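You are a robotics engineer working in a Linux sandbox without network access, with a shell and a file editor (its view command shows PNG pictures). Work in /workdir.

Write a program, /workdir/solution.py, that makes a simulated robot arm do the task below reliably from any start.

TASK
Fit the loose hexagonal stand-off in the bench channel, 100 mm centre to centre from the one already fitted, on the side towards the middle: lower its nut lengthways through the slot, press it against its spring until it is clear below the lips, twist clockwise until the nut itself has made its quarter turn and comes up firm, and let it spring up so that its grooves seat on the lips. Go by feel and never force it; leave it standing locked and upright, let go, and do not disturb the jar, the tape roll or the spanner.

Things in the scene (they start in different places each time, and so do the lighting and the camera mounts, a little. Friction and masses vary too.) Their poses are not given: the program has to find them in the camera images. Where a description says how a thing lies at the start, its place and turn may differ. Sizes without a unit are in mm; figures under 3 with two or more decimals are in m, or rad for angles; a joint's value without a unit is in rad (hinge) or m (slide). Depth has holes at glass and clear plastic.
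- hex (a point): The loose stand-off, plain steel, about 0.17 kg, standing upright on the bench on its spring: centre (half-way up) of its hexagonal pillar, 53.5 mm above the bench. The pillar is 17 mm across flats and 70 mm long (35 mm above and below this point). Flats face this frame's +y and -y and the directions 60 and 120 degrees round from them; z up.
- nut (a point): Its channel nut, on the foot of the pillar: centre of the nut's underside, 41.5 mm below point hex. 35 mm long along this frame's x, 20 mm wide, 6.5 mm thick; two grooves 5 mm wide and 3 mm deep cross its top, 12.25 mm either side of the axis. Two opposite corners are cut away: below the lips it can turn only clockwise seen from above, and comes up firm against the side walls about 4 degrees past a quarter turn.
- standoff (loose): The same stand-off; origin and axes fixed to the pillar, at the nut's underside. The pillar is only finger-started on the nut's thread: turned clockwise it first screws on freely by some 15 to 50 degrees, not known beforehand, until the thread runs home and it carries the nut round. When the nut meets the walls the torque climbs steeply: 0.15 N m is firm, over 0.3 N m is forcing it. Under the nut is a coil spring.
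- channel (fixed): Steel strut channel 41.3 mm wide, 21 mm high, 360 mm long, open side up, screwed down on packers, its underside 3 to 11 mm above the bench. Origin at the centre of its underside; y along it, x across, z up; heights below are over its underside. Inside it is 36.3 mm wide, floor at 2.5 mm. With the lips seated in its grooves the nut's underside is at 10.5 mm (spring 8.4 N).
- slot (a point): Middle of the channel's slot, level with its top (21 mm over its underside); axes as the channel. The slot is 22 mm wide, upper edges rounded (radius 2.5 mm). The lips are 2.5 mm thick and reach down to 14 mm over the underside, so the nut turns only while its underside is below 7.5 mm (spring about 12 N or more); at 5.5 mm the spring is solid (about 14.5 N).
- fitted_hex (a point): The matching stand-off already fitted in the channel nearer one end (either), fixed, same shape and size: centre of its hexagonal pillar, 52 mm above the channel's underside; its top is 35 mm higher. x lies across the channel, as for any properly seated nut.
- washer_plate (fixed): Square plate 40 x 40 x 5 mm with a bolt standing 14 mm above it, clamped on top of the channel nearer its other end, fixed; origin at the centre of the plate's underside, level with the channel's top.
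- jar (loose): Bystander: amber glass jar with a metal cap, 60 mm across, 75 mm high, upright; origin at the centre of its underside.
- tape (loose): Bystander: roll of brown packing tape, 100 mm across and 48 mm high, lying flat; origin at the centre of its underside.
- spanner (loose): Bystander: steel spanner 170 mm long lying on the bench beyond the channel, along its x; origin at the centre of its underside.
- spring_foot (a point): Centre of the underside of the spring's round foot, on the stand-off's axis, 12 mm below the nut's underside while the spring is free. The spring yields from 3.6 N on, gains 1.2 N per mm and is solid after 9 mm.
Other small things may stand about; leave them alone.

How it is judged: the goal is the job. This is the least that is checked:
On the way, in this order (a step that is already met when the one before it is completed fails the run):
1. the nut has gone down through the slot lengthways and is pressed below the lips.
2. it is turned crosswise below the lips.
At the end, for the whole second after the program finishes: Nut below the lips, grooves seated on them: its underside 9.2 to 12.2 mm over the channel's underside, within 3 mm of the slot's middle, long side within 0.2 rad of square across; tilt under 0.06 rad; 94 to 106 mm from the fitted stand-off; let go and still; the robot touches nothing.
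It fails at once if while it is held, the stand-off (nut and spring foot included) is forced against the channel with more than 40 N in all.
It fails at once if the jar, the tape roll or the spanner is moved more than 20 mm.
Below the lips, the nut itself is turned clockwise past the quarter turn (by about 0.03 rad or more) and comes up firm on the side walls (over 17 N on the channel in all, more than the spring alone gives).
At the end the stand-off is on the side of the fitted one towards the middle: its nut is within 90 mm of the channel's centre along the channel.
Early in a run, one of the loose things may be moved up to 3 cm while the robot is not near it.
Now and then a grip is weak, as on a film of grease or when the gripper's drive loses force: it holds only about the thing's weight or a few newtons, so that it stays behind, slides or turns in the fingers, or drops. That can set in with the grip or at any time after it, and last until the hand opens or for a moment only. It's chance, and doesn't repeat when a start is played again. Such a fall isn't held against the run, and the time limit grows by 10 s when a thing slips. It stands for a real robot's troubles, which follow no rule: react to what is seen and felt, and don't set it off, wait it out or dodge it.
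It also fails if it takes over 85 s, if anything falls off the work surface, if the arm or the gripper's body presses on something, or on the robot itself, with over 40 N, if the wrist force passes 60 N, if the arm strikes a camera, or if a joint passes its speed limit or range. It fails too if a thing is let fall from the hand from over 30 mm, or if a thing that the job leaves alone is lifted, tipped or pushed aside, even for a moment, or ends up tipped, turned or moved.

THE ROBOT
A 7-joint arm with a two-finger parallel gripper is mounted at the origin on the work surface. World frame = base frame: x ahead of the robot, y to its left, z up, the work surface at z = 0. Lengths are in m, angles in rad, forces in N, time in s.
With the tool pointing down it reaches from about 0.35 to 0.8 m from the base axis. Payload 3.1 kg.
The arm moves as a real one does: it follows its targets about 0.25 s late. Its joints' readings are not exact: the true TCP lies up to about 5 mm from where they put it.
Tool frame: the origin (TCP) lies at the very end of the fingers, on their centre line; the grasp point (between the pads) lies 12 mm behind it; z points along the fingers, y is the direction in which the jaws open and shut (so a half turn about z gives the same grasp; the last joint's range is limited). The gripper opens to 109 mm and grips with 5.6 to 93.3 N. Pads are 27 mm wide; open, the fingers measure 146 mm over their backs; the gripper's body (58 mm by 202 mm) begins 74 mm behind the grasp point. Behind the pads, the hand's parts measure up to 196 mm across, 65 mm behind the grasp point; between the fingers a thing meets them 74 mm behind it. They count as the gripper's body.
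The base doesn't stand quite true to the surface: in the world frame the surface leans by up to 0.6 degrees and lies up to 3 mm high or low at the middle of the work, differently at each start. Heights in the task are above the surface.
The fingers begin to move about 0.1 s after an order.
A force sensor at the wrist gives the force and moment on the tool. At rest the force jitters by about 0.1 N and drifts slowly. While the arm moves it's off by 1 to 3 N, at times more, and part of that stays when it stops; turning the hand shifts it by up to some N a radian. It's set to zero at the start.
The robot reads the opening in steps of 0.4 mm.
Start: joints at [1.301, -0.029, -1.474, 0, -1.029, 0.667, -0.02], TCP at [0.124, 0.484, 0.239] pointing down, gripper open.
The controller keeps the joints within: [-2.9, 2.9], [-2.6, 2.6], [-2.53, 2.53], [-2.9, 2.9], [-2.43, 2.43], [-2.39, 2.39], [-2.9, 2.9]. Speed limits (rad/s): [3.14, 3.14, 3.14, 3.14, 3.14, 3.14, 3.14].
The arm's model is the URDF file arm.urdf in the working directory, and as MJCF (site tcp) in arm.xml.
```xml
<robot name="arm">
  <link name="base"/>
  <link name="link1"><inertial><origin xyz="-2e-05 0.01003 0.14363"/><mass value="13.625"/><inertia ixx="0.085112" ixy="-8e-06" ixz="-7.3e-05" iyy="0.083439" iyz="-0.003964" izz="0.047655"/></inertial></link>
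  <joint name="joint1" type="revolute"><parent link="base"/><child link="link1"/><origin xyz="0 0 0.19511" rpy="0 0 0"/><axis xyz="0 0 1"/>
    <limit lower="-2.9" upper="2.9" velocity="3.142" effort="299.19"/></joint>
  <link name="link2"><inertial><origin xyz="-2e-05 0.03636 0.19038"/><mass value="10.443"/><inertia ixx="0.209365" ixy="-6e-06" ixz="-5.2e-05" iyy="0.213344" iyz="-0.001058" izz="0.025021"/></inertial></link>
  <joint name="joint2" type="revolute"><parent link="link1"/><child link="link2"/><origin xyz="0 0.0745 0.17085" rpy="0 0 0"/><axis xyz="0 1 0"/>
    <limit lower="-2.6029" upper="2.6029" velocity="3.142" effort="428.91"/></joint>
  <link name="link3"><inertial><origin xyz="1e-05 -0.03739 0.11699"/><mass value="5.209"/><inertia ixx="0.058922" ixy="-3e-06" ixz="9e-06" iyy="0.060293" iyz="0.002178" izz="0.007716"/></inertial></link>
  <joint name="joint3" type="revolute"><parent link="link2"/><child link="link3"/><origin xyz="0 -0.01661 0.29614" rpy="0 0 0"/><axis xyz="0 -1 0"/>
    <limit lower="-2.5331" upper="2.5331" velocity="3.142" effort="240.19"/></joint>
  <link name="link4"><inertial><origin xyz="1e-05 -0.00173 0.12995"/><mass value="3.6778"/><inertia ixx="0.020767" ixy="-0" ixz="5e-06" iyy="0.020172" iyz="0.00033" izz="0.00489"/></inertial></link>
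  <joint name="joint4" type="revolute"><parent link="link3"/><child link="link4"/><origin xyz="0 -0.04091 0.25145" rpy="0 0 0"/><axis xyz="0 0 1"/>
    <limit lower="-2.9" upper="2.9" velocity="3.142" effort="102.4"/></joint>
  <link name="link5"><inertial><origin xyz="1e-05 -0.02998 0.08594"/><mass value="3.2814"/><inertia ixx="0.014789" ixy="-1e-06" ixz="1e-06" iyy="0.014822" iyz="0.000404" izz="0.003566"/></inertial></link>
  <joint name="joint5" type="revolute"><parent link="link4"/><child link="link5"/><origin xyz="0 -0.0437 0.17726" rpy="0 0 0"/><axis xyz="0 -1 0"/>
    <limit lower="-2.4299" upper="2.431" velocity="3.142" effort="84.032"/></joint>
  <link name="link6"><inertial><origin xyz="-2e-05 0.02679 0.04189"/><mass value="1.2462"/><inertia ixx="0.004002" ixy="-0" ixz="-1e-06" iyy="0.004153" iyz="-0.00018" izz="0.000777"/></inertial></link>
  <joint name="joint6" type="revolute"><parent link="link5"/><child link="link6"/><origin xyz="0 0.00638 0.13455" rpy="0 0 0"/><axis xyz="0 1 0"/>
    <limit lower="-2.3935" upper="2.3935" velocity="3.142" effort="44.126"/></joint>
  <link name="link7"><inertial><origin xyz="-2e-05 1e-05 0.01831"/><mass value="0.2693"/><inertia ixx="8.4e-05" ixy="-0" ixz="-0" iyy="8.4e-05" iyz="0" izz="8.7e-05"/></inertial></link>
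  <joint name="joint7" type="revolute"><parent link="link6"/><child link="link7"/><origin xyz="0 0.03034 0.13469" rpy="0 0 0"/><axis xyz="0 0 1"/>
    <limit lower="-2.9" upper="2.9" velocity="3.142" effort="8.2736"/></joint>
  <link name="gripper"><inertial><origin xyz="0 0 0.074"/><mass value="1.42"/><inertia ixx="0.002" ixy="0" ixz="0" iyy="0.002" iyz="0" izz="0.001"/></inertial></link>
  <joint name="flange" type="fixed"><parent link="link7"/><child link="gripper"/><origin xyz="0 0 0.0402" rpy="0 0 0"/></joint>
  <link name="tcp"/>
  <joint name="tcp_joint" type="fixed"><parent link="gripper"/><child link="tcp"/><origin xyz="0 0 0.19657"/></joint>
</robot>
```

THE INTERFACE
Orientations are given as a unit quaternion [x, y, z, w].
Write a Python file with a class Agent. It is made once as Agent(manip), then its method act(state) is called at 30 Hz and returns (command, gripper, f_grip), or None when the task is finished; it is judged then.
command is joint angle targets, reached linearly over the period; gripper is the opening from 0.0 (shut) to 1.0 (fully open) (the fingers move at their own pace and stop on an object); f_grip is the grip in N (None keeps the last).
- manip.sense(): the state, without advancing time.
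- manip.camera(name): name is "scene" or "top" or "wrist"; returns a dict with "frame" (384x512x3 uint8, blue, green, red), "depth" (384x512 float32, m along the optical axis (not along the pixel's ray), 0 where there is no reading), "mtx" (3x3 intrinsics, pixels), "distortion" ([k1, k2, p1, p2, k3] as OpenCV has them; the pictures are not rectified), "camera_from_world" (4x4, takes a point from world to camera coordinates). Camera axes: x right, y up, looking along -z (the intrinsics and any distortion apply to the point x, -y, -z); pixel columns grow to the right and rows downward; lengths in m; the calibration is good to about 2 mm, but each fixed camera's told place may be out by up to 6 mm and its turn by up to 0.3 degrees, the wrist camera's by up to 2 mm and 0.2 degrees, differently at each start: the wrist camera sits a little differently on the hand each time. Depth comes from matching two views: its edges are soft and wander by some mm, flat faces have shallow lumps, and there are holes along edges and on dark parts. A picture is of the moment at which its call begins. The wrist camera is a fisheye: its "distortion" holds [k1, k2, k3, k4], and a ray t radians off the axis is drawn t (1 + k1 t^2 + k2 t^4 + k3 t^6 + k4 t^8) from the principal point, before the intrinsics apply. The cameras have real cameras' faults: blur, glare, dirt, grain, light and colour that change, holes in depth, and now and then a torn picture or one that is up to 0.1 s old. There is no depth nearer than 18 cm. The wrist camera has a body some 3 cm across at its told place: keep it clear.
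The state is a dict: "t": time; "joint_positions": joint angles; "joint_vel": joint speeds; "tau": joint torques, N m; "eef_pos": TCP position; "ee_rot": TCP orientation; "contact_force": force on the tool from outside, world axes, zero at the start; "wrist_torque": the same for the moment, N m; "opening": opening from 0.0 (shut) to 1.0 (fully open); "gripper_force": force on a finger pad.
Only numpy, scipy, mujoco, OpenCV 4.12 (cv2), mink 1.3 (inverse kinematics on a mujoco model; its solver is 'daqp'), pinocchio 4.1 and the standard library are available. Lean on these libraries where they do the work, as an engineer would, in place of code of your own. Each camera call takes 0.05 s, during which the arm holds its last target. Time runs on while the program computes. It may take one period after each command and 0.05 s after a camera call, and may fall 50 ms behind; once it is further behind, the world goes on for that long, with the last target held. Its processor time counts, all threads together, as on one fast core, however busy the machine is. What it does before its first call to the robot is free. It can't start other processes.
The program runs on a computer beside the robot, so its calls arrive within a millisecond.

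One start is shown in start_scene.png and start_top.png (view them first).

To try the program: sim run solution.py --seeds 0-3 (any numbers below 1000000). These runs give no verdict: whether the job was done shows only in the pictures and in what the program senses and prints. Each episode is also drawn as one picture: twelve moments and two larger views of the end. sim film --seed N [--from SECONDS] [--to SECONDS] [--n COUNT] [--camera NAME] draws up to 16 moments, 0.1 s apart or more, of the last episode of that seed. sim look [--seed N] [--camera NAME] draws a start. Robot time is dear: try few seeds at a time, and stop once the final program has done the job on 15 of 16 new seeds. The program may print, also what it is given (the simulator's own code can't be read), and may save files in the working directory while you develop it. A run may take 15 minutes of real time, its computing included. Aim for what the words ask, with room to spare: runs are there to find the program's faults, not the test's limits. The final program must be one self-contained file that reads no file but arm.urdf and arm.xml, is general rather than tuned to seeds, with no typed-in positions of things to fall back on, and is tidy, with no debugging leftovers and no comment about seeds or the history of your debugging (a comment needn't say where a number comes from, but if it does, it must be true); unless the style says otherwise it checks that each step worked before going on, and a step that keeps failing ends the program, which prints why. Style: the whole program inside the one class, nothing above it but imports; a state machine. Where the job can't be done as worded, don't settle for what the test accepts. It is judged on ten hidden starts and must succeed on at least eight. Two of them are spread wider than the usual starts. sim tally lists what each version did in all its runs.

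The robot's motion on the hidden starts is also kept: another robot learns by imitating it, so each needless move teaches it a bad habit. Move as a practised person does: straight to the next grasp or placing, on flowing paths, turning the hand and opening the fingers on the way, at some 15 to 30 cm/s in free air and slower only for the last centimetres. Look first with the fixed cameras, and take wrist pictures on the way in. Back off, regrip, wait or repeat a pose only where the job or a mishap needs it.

View /workdir/start_scene.png

View /workdir/start_top.png

```bash
cd /workdir; ls -la; cat arm.xml; sim --help; sim run --help; nproc; python -V
```

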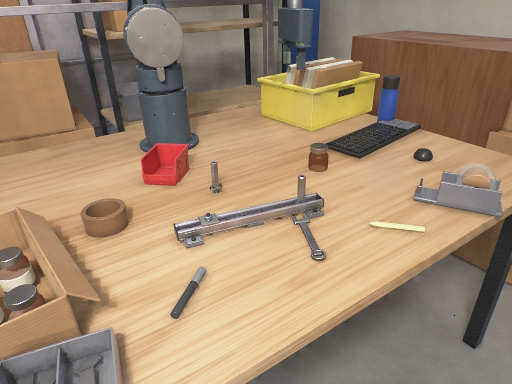

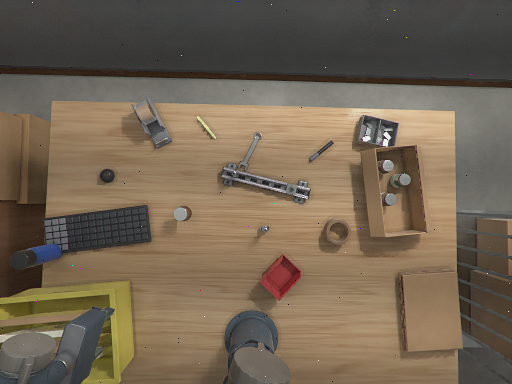

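```text
total 580
drwxr-xr-x  3 agent agent   4096 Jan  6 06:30 .
drwxr-xr-x 23 root  root    4096 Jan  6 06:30 ..
-rw-r--r--  1 agent agent   3497 Jan  1  1970 arm.urdf
-rw-r--r--  1 agent agent   2431 Jan  1  1970 arm.xml
drwxr-xr-x  2 agent agent   4096 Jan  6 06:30 pics
-rw-r--r--  1 agent agent 303363 Jan  1  1970 start_scene.png
-rw-r--r--  1 agent agent 265846 Jan  1  1970 start_top.png
<mujoco model="arm">
  <compiler angle="radian" eulerseq="XYZ"/>
  <worldbody>
    <body name="link1" pos="0 0 0.19511" euler="0 0 0">
      <joint name="joint1" axis="0 0 1" range="-2.9 2.9" armature="8.43"/>
      <inertial pos="-2e-05 0.01003 0.14363" mass="13.625" fullinertia="0.085112 0.083439 0.047655 -8e-06 -7.3e-05 -0.003964"/>
      <body name="link2" pos="0 0.0745 0.17085" euler="0 0 0">
        <joint name="joint2" axis="0 1 0" range="-2.6029 2.6029" armature="14.2"/>
        <inertial pos="-2e-05 0.03636 0.19038" mass="10.443" fullinertia="0.209365 0.213344 0.025021 -6e-06 -5.2e-05 -0.001058"/>
        <body name="link3" pos="0 -0.01661 0.29614" euler="0 0 0">
          <joint name="joint3" axis="0 -1 0" range="-2.5331 2.5331" armature="4.96"/>
          <inertial pos="1e-05 -0.03739 0.11699" mass="5.209" fullinertia="0.058922 0.060293 0.007716 -3e-06 9e-06 0.002178"/>
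          <body name="link4" pos="0 -0.04091 0.25145" euler="0 0 0">
            <joint name="joint4" axis="0 0 1" range="-2.9 2.9" armature="1.03"/>
            <inertial pos="1e-05 -0.00173 0.12995" mass="3.6778" fullinertia="0.020767 0.020172 0.00489 -0 5e-06 0.00033"/>
            <body name="link5" pos="0 -0.0437 0.17726" euler="0 0 0">
              <joint name="joint5" axis="0 -1 0" range="-2.4299 2.431" armature="0.686"/>
              <inertial pos="1e-05 -0.02998 0.08594" mass="3.2814" fullinertia="0.014789 0.014822 0.003566 -1e-06 1e-06 0.000404"/>
              <body name="link6" pos="0 0.00638 0.13455" euler="0 0 0">
                <joint name="joint6" axis="0 1 0" range="-2.3935 2.3935" armature="0.344"/>
                <inertial pos="-2e-05 0.02679 0.04189" mass="1.2462" fullinertia="0.004002 0.004153 0.000777 -0 -1e-06 -0.00018"/>
                <body name="link7" pos="0 0.03034 0.13469" euler="0 0 0">
                  <joint name="joint7" axis="0 0 1" range="-2.9 2.9" armature="0.0209"/>
                  <inertial pos="-2e-05 1e-05 0.01831" mass="0.2693" fullinertia="8.4e-05 8.4e-05 8.7e-05 -0 -0 0"/>
                  <body name="gripper" pos="0 0 0.0402" euler="0 0 0">
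                    <inertial pos="0 0 0.074" mass="1.42" diaginertia="0.002 0.002 0.001"/>
                    <site name="tcp" pos="0 0 0.19657"/>
                  </body>
                </body>
              </body>
            </body>
          </body>
        </body>
      </body>
    </body>
  </worldbody>
</mujoco>usage: sim [-h] {run,look,film,tally} ...

positional arguments:
  {run,look,film,tally}

options:
  -h, --help            show this help message and exit
usage: sim run [-h] [--seeds SEEDS] [--film] program

positional arguments:
  program

options:
  -h, --help     show this help message and exit
  --seeds SEEDS
  --film
4
Python 3.13.15
```

```bash
cd /workdir; sim look --help; sim film --help; sim tally; sim look --seed 0 --camera wrist; ls pics; pip list 2>/dev/null
```

```text
usage: sim look [-h] [--seed SEED] [--camera CAMERA]

options:
  -h, --help       show this help message and exit
  --seed SEED
  --camera CAMERA
usage: sim film [-h] [--seed SEED] [--from START] [--to STOP] [--n N]
                [--camera CAMERA]

options:
  -h, --help       show this help message and exit
  --seed SEED
  --from START
  --to STOP
  --n N
  --camera CAMERA
no runs yet
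picture: /workdir/pics/look_1.png
look_1.png
```

View /workdir/pics/look_1.png

```bash
cd /workdir; mkdir -p data dev; cat > dev/grab.py <<'E'
import numpy as np, pickle, time, os
class Agent:
    def __init__(s, manip):
        s.m=manip
    def act(s, st):
        d={n:s.m.camera(n) for n in ['scene','top','wrist']}
        d['st']=st
        k=len([f for f in os.listdir('/workdir/data') if f.startswith('start')])
        pickle.dump(d,open('/workdir/data/start%d.pkl'%k,'wb'))
        np.set_printoptions(precision=4,suppress=True)
        print(k)
        if k==0:
            print(st)
            for n in ['scene','top','wrist']:
                print(n,{a:b for a,b in d[n].items() if a not in('frame','depth')})
        return None
E
sim run dev/grab.py --seeds 0-5; ls data pics
```

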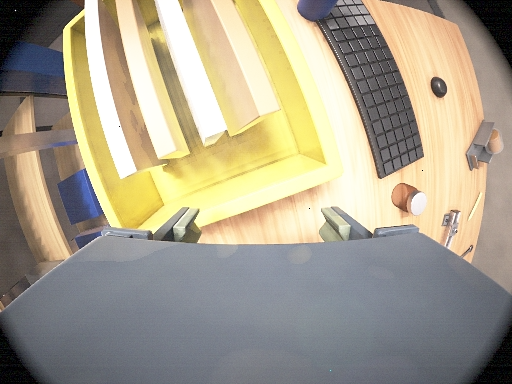

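```text
seed 0: ran (1.45 s)
  peaks (forces smoothed over 0.04 s; joint_speed as a share of its limit): {'wrist_N': 0.67, 'joint_speed': 0.0}
  printed:
    0
    {'t': 0.0, 'joint_positions': array([ 1.301 , -0.0219, -1.4863,  0.0014, -1.0316,  0.6671, -0.02  ]), 'joint_vel': array([-0.0005, -0.0059,  0.0064, -0.0007,  0.0032,  0.0002,  0.0003]), 'tau': array([ -0.0345, -49.1488,  49.4116,  -2.6444,   3.602 ,  -0.0346,
             0.0108]), 'eef_pos': array([0.1211, 0.4778, 0.2287]), 'ee_rot': array([-0.6135,  0.7896, -0.0059, -0.009 ]), 'contact_force': array([0., 0., 0.]), 'wrist_torque': array([-0.0034, -0.0022, -0.0051]), 'gripper_force': 0.0, 'opening': 1.0013896507588222}
    scene {'mtx': array([[369.616 ,   0.    , 258.4227],
           [  0.    , 369.728 , 193.2013],
           [  0.    ,   0.    ,   1.    ]]), 'distortion': array([ 0.0059, -0.0444, -0.0001, -0.0001,  0.03  ]), 'camera_from_world': array([[ 0.5847,  0.8112,  0.0078, -0.3531],
           [-0.3923,  0.2743,  0.878 ,  0.1824],
           [ 0.7101, -0.5164,  0.4786, -1.3606],
           [ 0.    ,  0.    ,  0.    ,  1.    ]])}
    top {'mtx': array([[292.944,   0.   , 257.092],
           [  0.   , 292.984, 187.996],
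           [  0.   ,   0.   ,   1.   ]]), 'distortion': array([-0.033 ,  0.0374,  0.0003, -0.0001, -0.013 ]), 'camera_from_world': array([[-0.0074, -1.    , -0.0034, -0.0121],
           [ 0.9976, -0.0076,  0.0694, -0.6223],
           [-0.0694, -0.0029,  0.9976, -1.1671],
           [ 0.    ,  0.    ,  0.    ,  1.    ]])}
    wrist {'mtx': array([[212.116,   0.   , 252.668],
           [  0.   , 212.38 , 190.9  ],
           [  0.   ,   0.   ,   1.   ]]), 'distortion': array([-0.0184, -0.0012, -0.0013,  0.    ]), 'camera_from_world': array([[ 0.969 , -0.2469, -0.0028,  0.008 ],
           [ 0.2379,  0.9367, -0.257 , -0.442 ],
           [ 0.0661,  0.2483,  0.9664, -0.5358],
           [ 0.    ,  0.    ,  0.    ,  1.    ]])}
seed 1: ran (1.45 s)
  peaks (forces smoothed over 0.04 s; joint_speed as a share of its limit): {'wrist_N': 0.64, 'joint_speed': 0.0}
  printed:
    2
seed 2: ran (1.45 s)
  peaks (forces smoothed over 0.04 s; joint_speed as a share of its limit): {'wrist_N': 0.66, 'joint_speed': 0.0}
  printed:
    3
seed 3: ran (1.45 s)
  peaks (forces smoothed over 0.04 s; joint_speed as a share of its limit): {'wrist_N': 0.65, 'joint_speed': 0.0}
  printed:
    1
seed 4: ran (1.45 s)
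  peaks (forces smoothed over 0.04 s; joint_speed as a share of its limit): {'wrist_N': 0.59, 'joint_speed': 0.0}
  printed:
    4
seed 5: ran (1.45 s)
  peaks (forces smoothed over 0.04 s; joint_speed as a share of its limit): {'wrist_N': 0.08, 'joint_speed': 0.0}
  printed:
    5
6 run
data:
start0.pkl
start1.pkl
start2.pkl
start3.pkl
start4.pkl
start5.pkl

pics:
look_1.png
```

```bash
cd /workdir; cat > dev/v.py <<'E'
import pickle,numpy as np,cv2
from scipy.spatial.transform import Rotation as R
np.set_printoptions(precision=4,suppress=True)
ims=[];tops=[]
for k in range(6):
    d=pickle.load(open(f'data/start{k}.pkl','rb'))
    ims.append(d['scene']['frame']);tops.append(d['top']['frame'])
    st=d['st'];T=np.eye(4);T[:3,:3]=R.from_quat(st['ee_rot']).as_matrix();T[:3,3]=st['eef_pos']
    print(st['eef_pos'],st['joint_positions'])
    print(np.linalg.inv(T)@np.linalg.inv(d['wrist']['camera_from_world']))
    for n in ['scene','top']: print(n,np.linalg.inv(d[n]['camera_from_world'])[:3,3])
print(T)
g=lambda a:np.vstack([np.hstack(a[:3]),np.hstack(a[3:])])
cv2.imwrite('pics/a.png',g(ims));cv2.imwrite('pics/b.png',g(tops))
E
python dev/v.py
```

View /workdir/pics/a.png

View /workdir/pics/b.png

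```text
[0.1211 0.4778 0.2287] [ 1.301  -0.0219 -1.4863  0.0014 -1.0316  0.6671 -0.02  ]
[[-0.0002 -0.9717 -0.2362 -0.0682]
 [-1.      0.0005 -0.001   0.0066]
 [ 0.001   0.2362 -0.9717 -0.1771]
 [ 0.      0.      0.      1.    ]]
scene [ 1.2442 -0.4662  0.4938]
top [ 0.5397 -0.0201  1.2075]
[0.1211 0.4778 0.2287] [ 1.3009 -0.0219 -1.4863  0.0013 -1.0316  0.6671 -0.02  ]
[[-0.0002 -0.9717 -0.2361 -0.0682]
 [-1.      0.0004 -0.001   0.0065]
 [ 0.001   0.2361 -0.9717 -0.1771]
 [ 0.      0.      0.      1.    ]]
scene [ 1.2578 -0.4741  0.4836]
top [ 0.5342 -0.0062  1.2291]
[0.121  0.4777 0.2287] [ 1.3011 -0.022  -1.4863  0.0014 -1.0317  0.6672 -0.02  ]
[[-0.0002 -0.9717 -0.2361 -0.0682]
 [-1.      0.0004 -0.001   0.0065]
 [ 0.0011  0.2361 -0.9717 -0.1771]
 [ 0.      0.      0.      1.    ]]
scene [ 1.2506 -0.4846  0.4503]
top [ 0.5321 -0.0022  1.2265]
[0.1211 0.4778 0.2287] [ 1.301  -0.0219 -1.4863  0.0014 -1.0315  0.6671 -0.02  ]
[[-0.0001 -0.9717 -0.236  -0.0682]
 [-1.      0.0004 -0.001   0.0065]
 [ 0.001   0.236  -0.9717 -0.1771]
 [ 0.      0.      0.      1.    ]]
scene [ 1.2626 -0.4606  0.477 ]
top [0.5312 0.0056 1.2306]
[0.121  0.4778 0.2287] [ 1.3011 -0.022  -1.4863  0.0014 -1.0316  0.6672 -0.02  ]
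[[-0.0001 -0.9717 -0.2361 -0.0682]
 [-1.      0.0003 -0.001   0.0065]
 [ 0.001   0.2361 -0.9717 -0.1771]
 [ 0.      0.      0.      1.    ]]
scene [ 1.263  -0.4468  0.4804]
top [ 0.5302 -0.0138  1.2328]
[0.1223 0.4825 0.2345] [ 1.301  -0.0217 -1.4746  0.0014 -1.0318  0.6672 -0.0201]
[[-0.0001 -0.9719 -0.2353 -0.0683]
 [-1.      0.0003 -0.001   0.0065]
 [ 0.001   0.2353 -0.9719 -0.1775]
 [ 0.      0.      0.      1.    ]]
scene [ 1.2505 -0.4797  0.4746]
top [ 0.5321 -0.0015  1.2162]
[[-0.247  -0.969  -0.0041  0.1223]
 [-0.969   0.247  -0.0096  0.4825]
 [ 0.0103  0.0016 -0.9999  0.2345]
 [ 0.      0.      0.      1.    ]]
```

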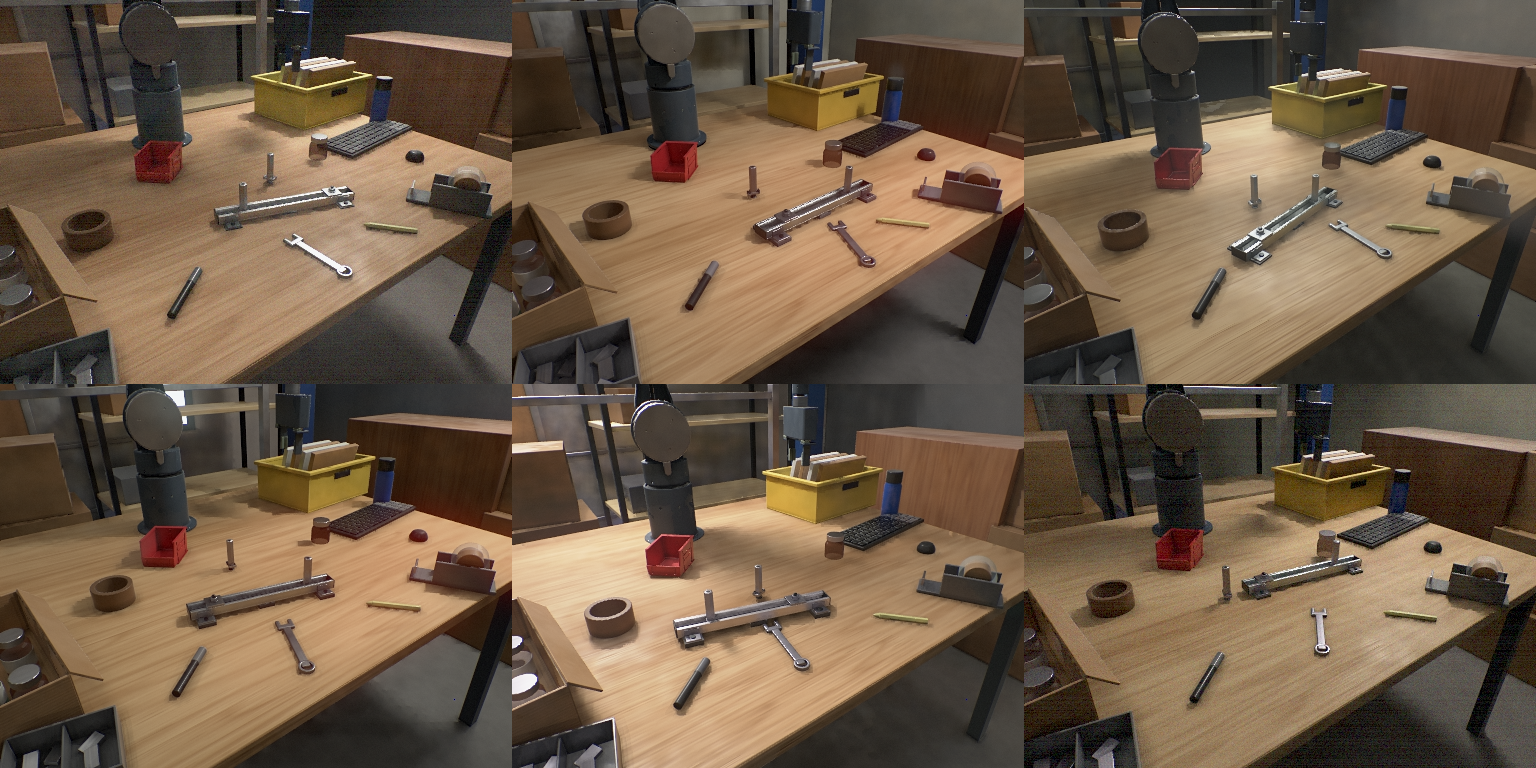

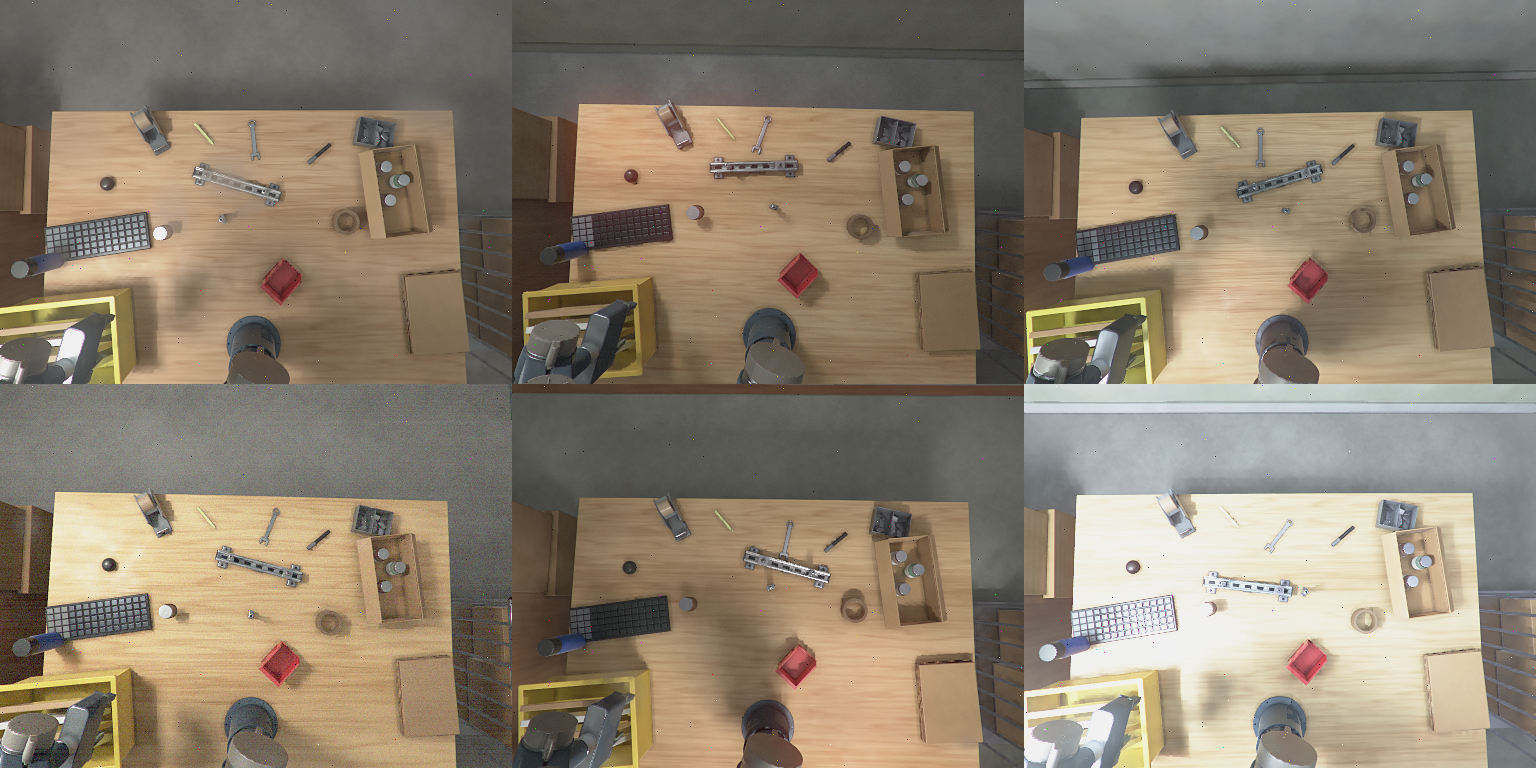

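```bash
cd /workdir; cat > dev/cm.py <<'E'
import pickle,numpy as np,cv2
np.set_printoptions(precision=4,suppress=True,linewidth=160)
def rays(c):
    h,w=c['depth'].shape
    uv=np.stack(np.meshgrid(np.arange(w),np.arange(h)),-1).reshape(-1,1,2).astype(np.float64)
    D=np.asarray(c['distortion'])
    xy=cv2.fisheye.undistortPoints(uv,c['mtx'],D) if len(D)==4 else cv2.undistortPoints(uv,c['mtx'],D)
    xy=xy.reshape(h,w,2)
    return np.dstack([xy[...,0],-xy[...,1],-np.ones((h,w))])
def cloud(c):
    T=np.linalg.inv(c['camera_from_world'])
    return (rays(c)*c['depth'][...,None])@T[:3,:3].T+T[:3,3]
def hm(c,lo=-0.01,hi=0.11):
    P=cloud(c);z=P[...,2]
    im=cv2.applyColorMap(np.clip((z-lo)/(hi-lo)*255,0,255).astype(np.uint8),cv2.COLORMAP_TURBO)
    im[c['depth']==0]=0
    return im
E
cat > dev/v.py <<'E'
from cm import *
rows=[]
for k in [0,2,3,5]:
    d=pickle.load(open(f'data/start{k}.pkl','rb'))
    r=[]
    for n,(x,y) in (('scene',(170,135)),('top',(160,135))):
        for im in (d[n]['frame'],hm(d[n])):
            r.append(cv2.resize(im[y:y+130,x:x+200],None,fx=2.4,fy=2.4,interpolation=cv2.INTER_NEAREST))
    rows.append(np.hstack(r))
cv2.imwrite('pics/a.png',np.vstack(rows))
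E
python dev/v.py
```

View /workdir/pics/a.png

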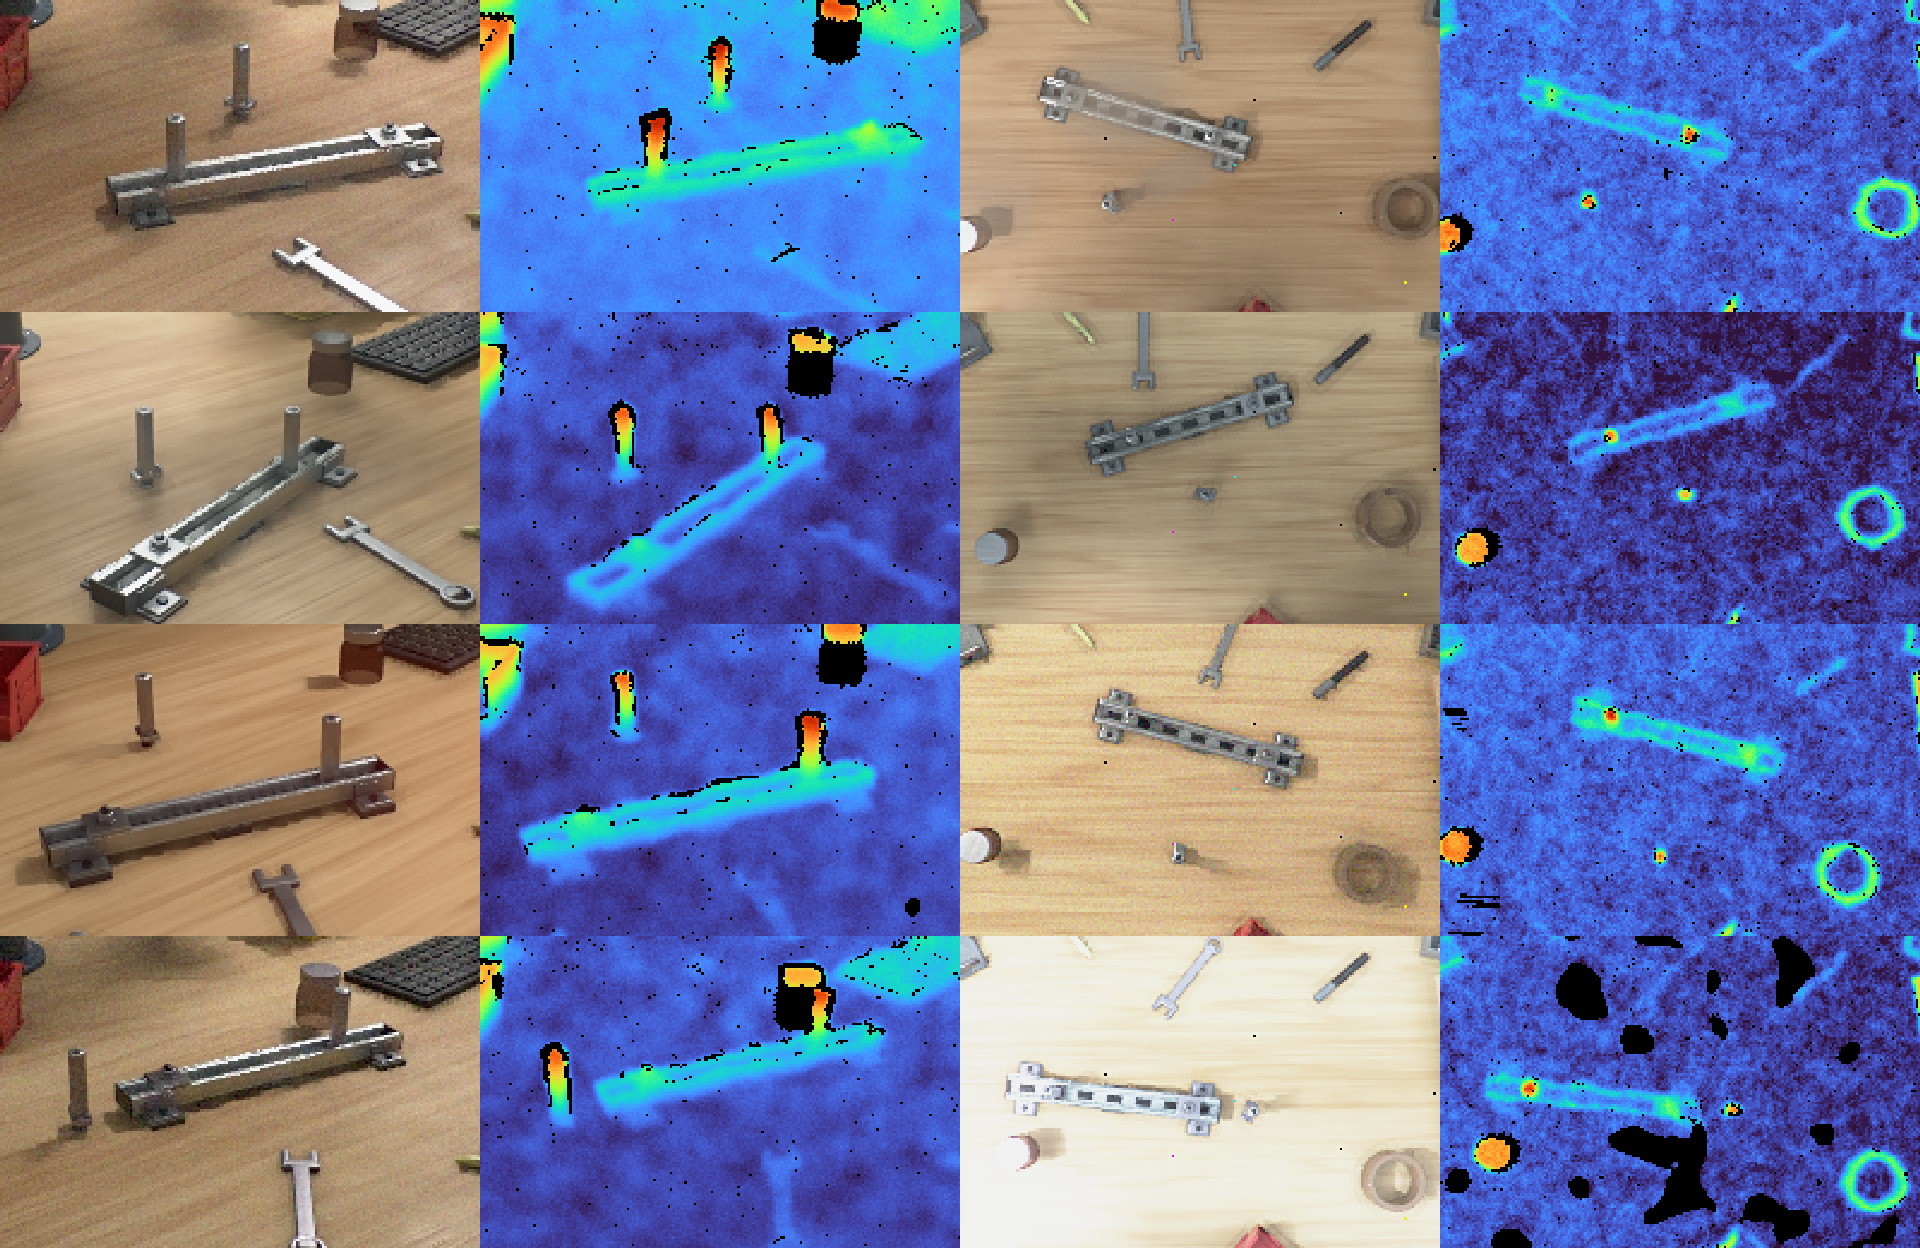

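```bash
cd /workdir; cat > dev/coarse.py <<'E'
from cm import *
from scipy import ndimage
import time
X0,X1,Y0,Y1,CELL=0.25,0.9,-0.45,0.45,0.004
def bench(c):
    P=cloud(c)[c['depth']>0]
    P=P[(P[:,0]>X0)&(P[:,0]<X1)&(P[:,1]>Y0)&(P[:,1]<Y1)&(P[:,2]>-0.03)]
    S=P[::7];A=np.c_[S[:,:2],np.ones(len(S))]
    co=np.array([0,0,np.median(S[:,2])])
    for tol in (0.012,0.007,0.005):
        k=abs(S[:,2]-A@co)<tol
        co=np.linalg.lstsq(A[k],S[k,2],rcond=None)[0]
    P[:,2]-=P[:,:2]@co[:2]+co[2]
    return P,co
def grid(P):
    shape=(int((X1-X0)/CELL)+1,int((Y1-Y0)/CELL)+1)
    ij=((P[:,:2]-[X0,Y0])/CELL).astype(int)
    H=np.full(shape,-1.,np.float32);np.maximum.at(H,(ij[:,0],ij[:,1]),P[:,2].astype(np.float32))
    return H
def find(d):
    Ps=[bench(d[n]) for n in('top','scene')]
    P=np.vstack([p for p,_ in Ps]);H=grid(P)
    # channel
    S=np.where(H<-.5,0,np.where((H>0.014)&(H<0.055),1,np.where(H<=0.014,-1,0))).astype(np.float32)
    g=np.arange(-52,53)*CELL;gx,gy=np.meshgrid(g,g,indexing='ij');best=(-1e9,)
    for a in np.radians(np.arange(0,180,3)):
        u=abs(gx*np.cos(a)+gy*np.sin(a));v=abs(-gx*np.sin(a)+gy*np.cos(a))
        ins=(u<.18)&(v<.021);out=(u<.205)&(v<.055)&((u>.186)|(v>.03))
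        r=cv2.filter2D(S,-1,(ins/ins.sum()-out/out.sum()).astype(np.float32),borderType=cv2.BORDER_CONSTANT)
        if r.max()>best[0]: best=(r.max(),a,np.array(np.unravel_index(r.argmax(),r.shape)))
    sc,a,ij=best;c=(ij+.5)*CELL+[X0,Y0]
    lab,n=ndimage.label(ndimage.binary_dilation(H>0.055,iterations=2))
    pil=[]
    T=P[P[:,2]>0.055];ij=((T[:,:2]-[X0,Y0])/CELL).astype(int);l=lab[ij[:,0],ij[:,1]]
    for k in range(1,n+1):
        Q=T[l==k];m=np.median(Q[:,:2],0);r=np.percentile(np.linalg.norm(Q[:,:2]-m,axis=1),80);top=np.percentile(Q[:,2],95)
        if len(Q)>8 and r<0.016 and 0.072<top<0.11: pil.append((m,len(Q),round(r,4),round(top,4)))
    return sc,a,c,pil,[co for _,co in Ps],H
if __name__=='__main__':
  ims=[]
  for k in range(6):
    d=pickle.load(open(f'data/start{k}.pkl','rb'));t=time.time()
    sc,a,c,pil,co,H=find(d)
    print(k,round(sc,2),np.degrees(a),c,co,time.time()-t)
    for p in pil: print('   ',p,(p[0]-c)@[np.cos(a),np.sin(a)],(p[0]-c)@[-np.sin(a),np.cos(a)])
    ims.append(cv2.resize(cv2.applyColorMap(np.clip((H+.01)/.12*255,0,255).astype(np.uint8),cv2.COLORMAP_TURBO),None,fx=2.5,fy=2.5,interpolation=0))
  cv2.imwrite('pics/a.png',np.vstack([np.hstack(ims[:3]),np.hstack(ims[3:])]))
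E
python dev/coarse.py
```

View /workdir/pics/a.png

```text
0 1.38 72.0 [0.636 0.064] [array([-0.0008,  0.0073,  0.0048]), array([-0.0051,  0.0101,  0.0144])] 0.20749592781066895
    (array([ 0.2538, -0.1768]), 27, np.float64(0.0094), np.float64(0.072)) -0.3470998454462986 0.28911628351520213
    (array([0.4958, 0.1164]), 72, np.float64(0.0122), np.float64(0.0862)) 0.006480764332807319 0.14956619034737317
    (array([ 0.6077, -0.0472]), 101, np.float64(0.0113), np.float64(0.087)) -0.11447429310702258 -0.007428639398466204
1 1.52 93.0 [0.692 0.076] [array([ 0.0093,  0.0008, -0.0056]), array([ 0.0105,  0.0015, -0.0096])] 0.18954133987426758
    (array([ 0.5273, -0.0136]), 69, np.float64(0.0086), np.float64(0.0843)) -0.08084400461576302 0.16911605728206125
    (array([0.685 , 0.1743]), 90, np.float64(0.0082), np.float64(0.0914)) 0.09854481785634804 0.0018769738903315221
2 1.47 105.00000000000001 [0.652 0.   ] [array([-0.009 ,  0.0042,  0.0013]), array([-0.0072,  0.0028,  0.0025])] 0.17931103706359863
    (array([ 0.5359, -0.0324]), 83, np.float64(0.015), np.float64(0.0863)) -0.0012921208576976953 0.12052679551711794
    (array([0.6303, 0.0901]), 86, np.float64(0.0135), np.float64(0.0871)) 0.092616507201703 -0.0023080875602246318
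3 1.57 75.0 [ 0.648 -0.016] [array([0.0039, 0.0064, 0.0008]), array([ 0.0029,  0.0129, -0.0023])] 0.180419921875
    (array([0.4463, 0.0068]), 72, np.float64(0.0146), np.float64(0.0858)) -0.03021594615020977 0.20068162319481916
    (array([0.6758, 0.0871]), 133, np.float64(0.0096), np.float64(0.0951)) 0.1068074594187305 -0.00013619506925422332
4 1.51 75.0 [ 0.648 -0.064] [array([-0.0069, -0.0017,  0.0039]), array([-0.0074, -0.0017,  0.0117])] 0.19288229942321777
    (array([ 0.5686, -0.0078]), 75, np.float64(0.009), np.float64(0.0837)) 0.03370787135706302 0.09124811107589405
    (array([ 0.6275, -0.1699]), 161, np.float64(0.0087), np.float64(0.0961)) -0.10760825370046143 -0.007641367302758367
5 1.4 84.0 [0.556 0.124] [array([-0.0013,  0.0088,  0.0006]), array([-0.0034,  0.0068,  0.0018])] 0.18138861656188965
    (array([ 0.5361, -0.1136]), 91, np.float64(0.0101), np.float64(0.0853)) -0.23838905672196115 -0.005012119797381461
    (array([0.5672, 0.2179]), 94, np.float64(0.0122), np.float64(0.0895)) 0.09458435900795598 -0.0012890487913621229
```

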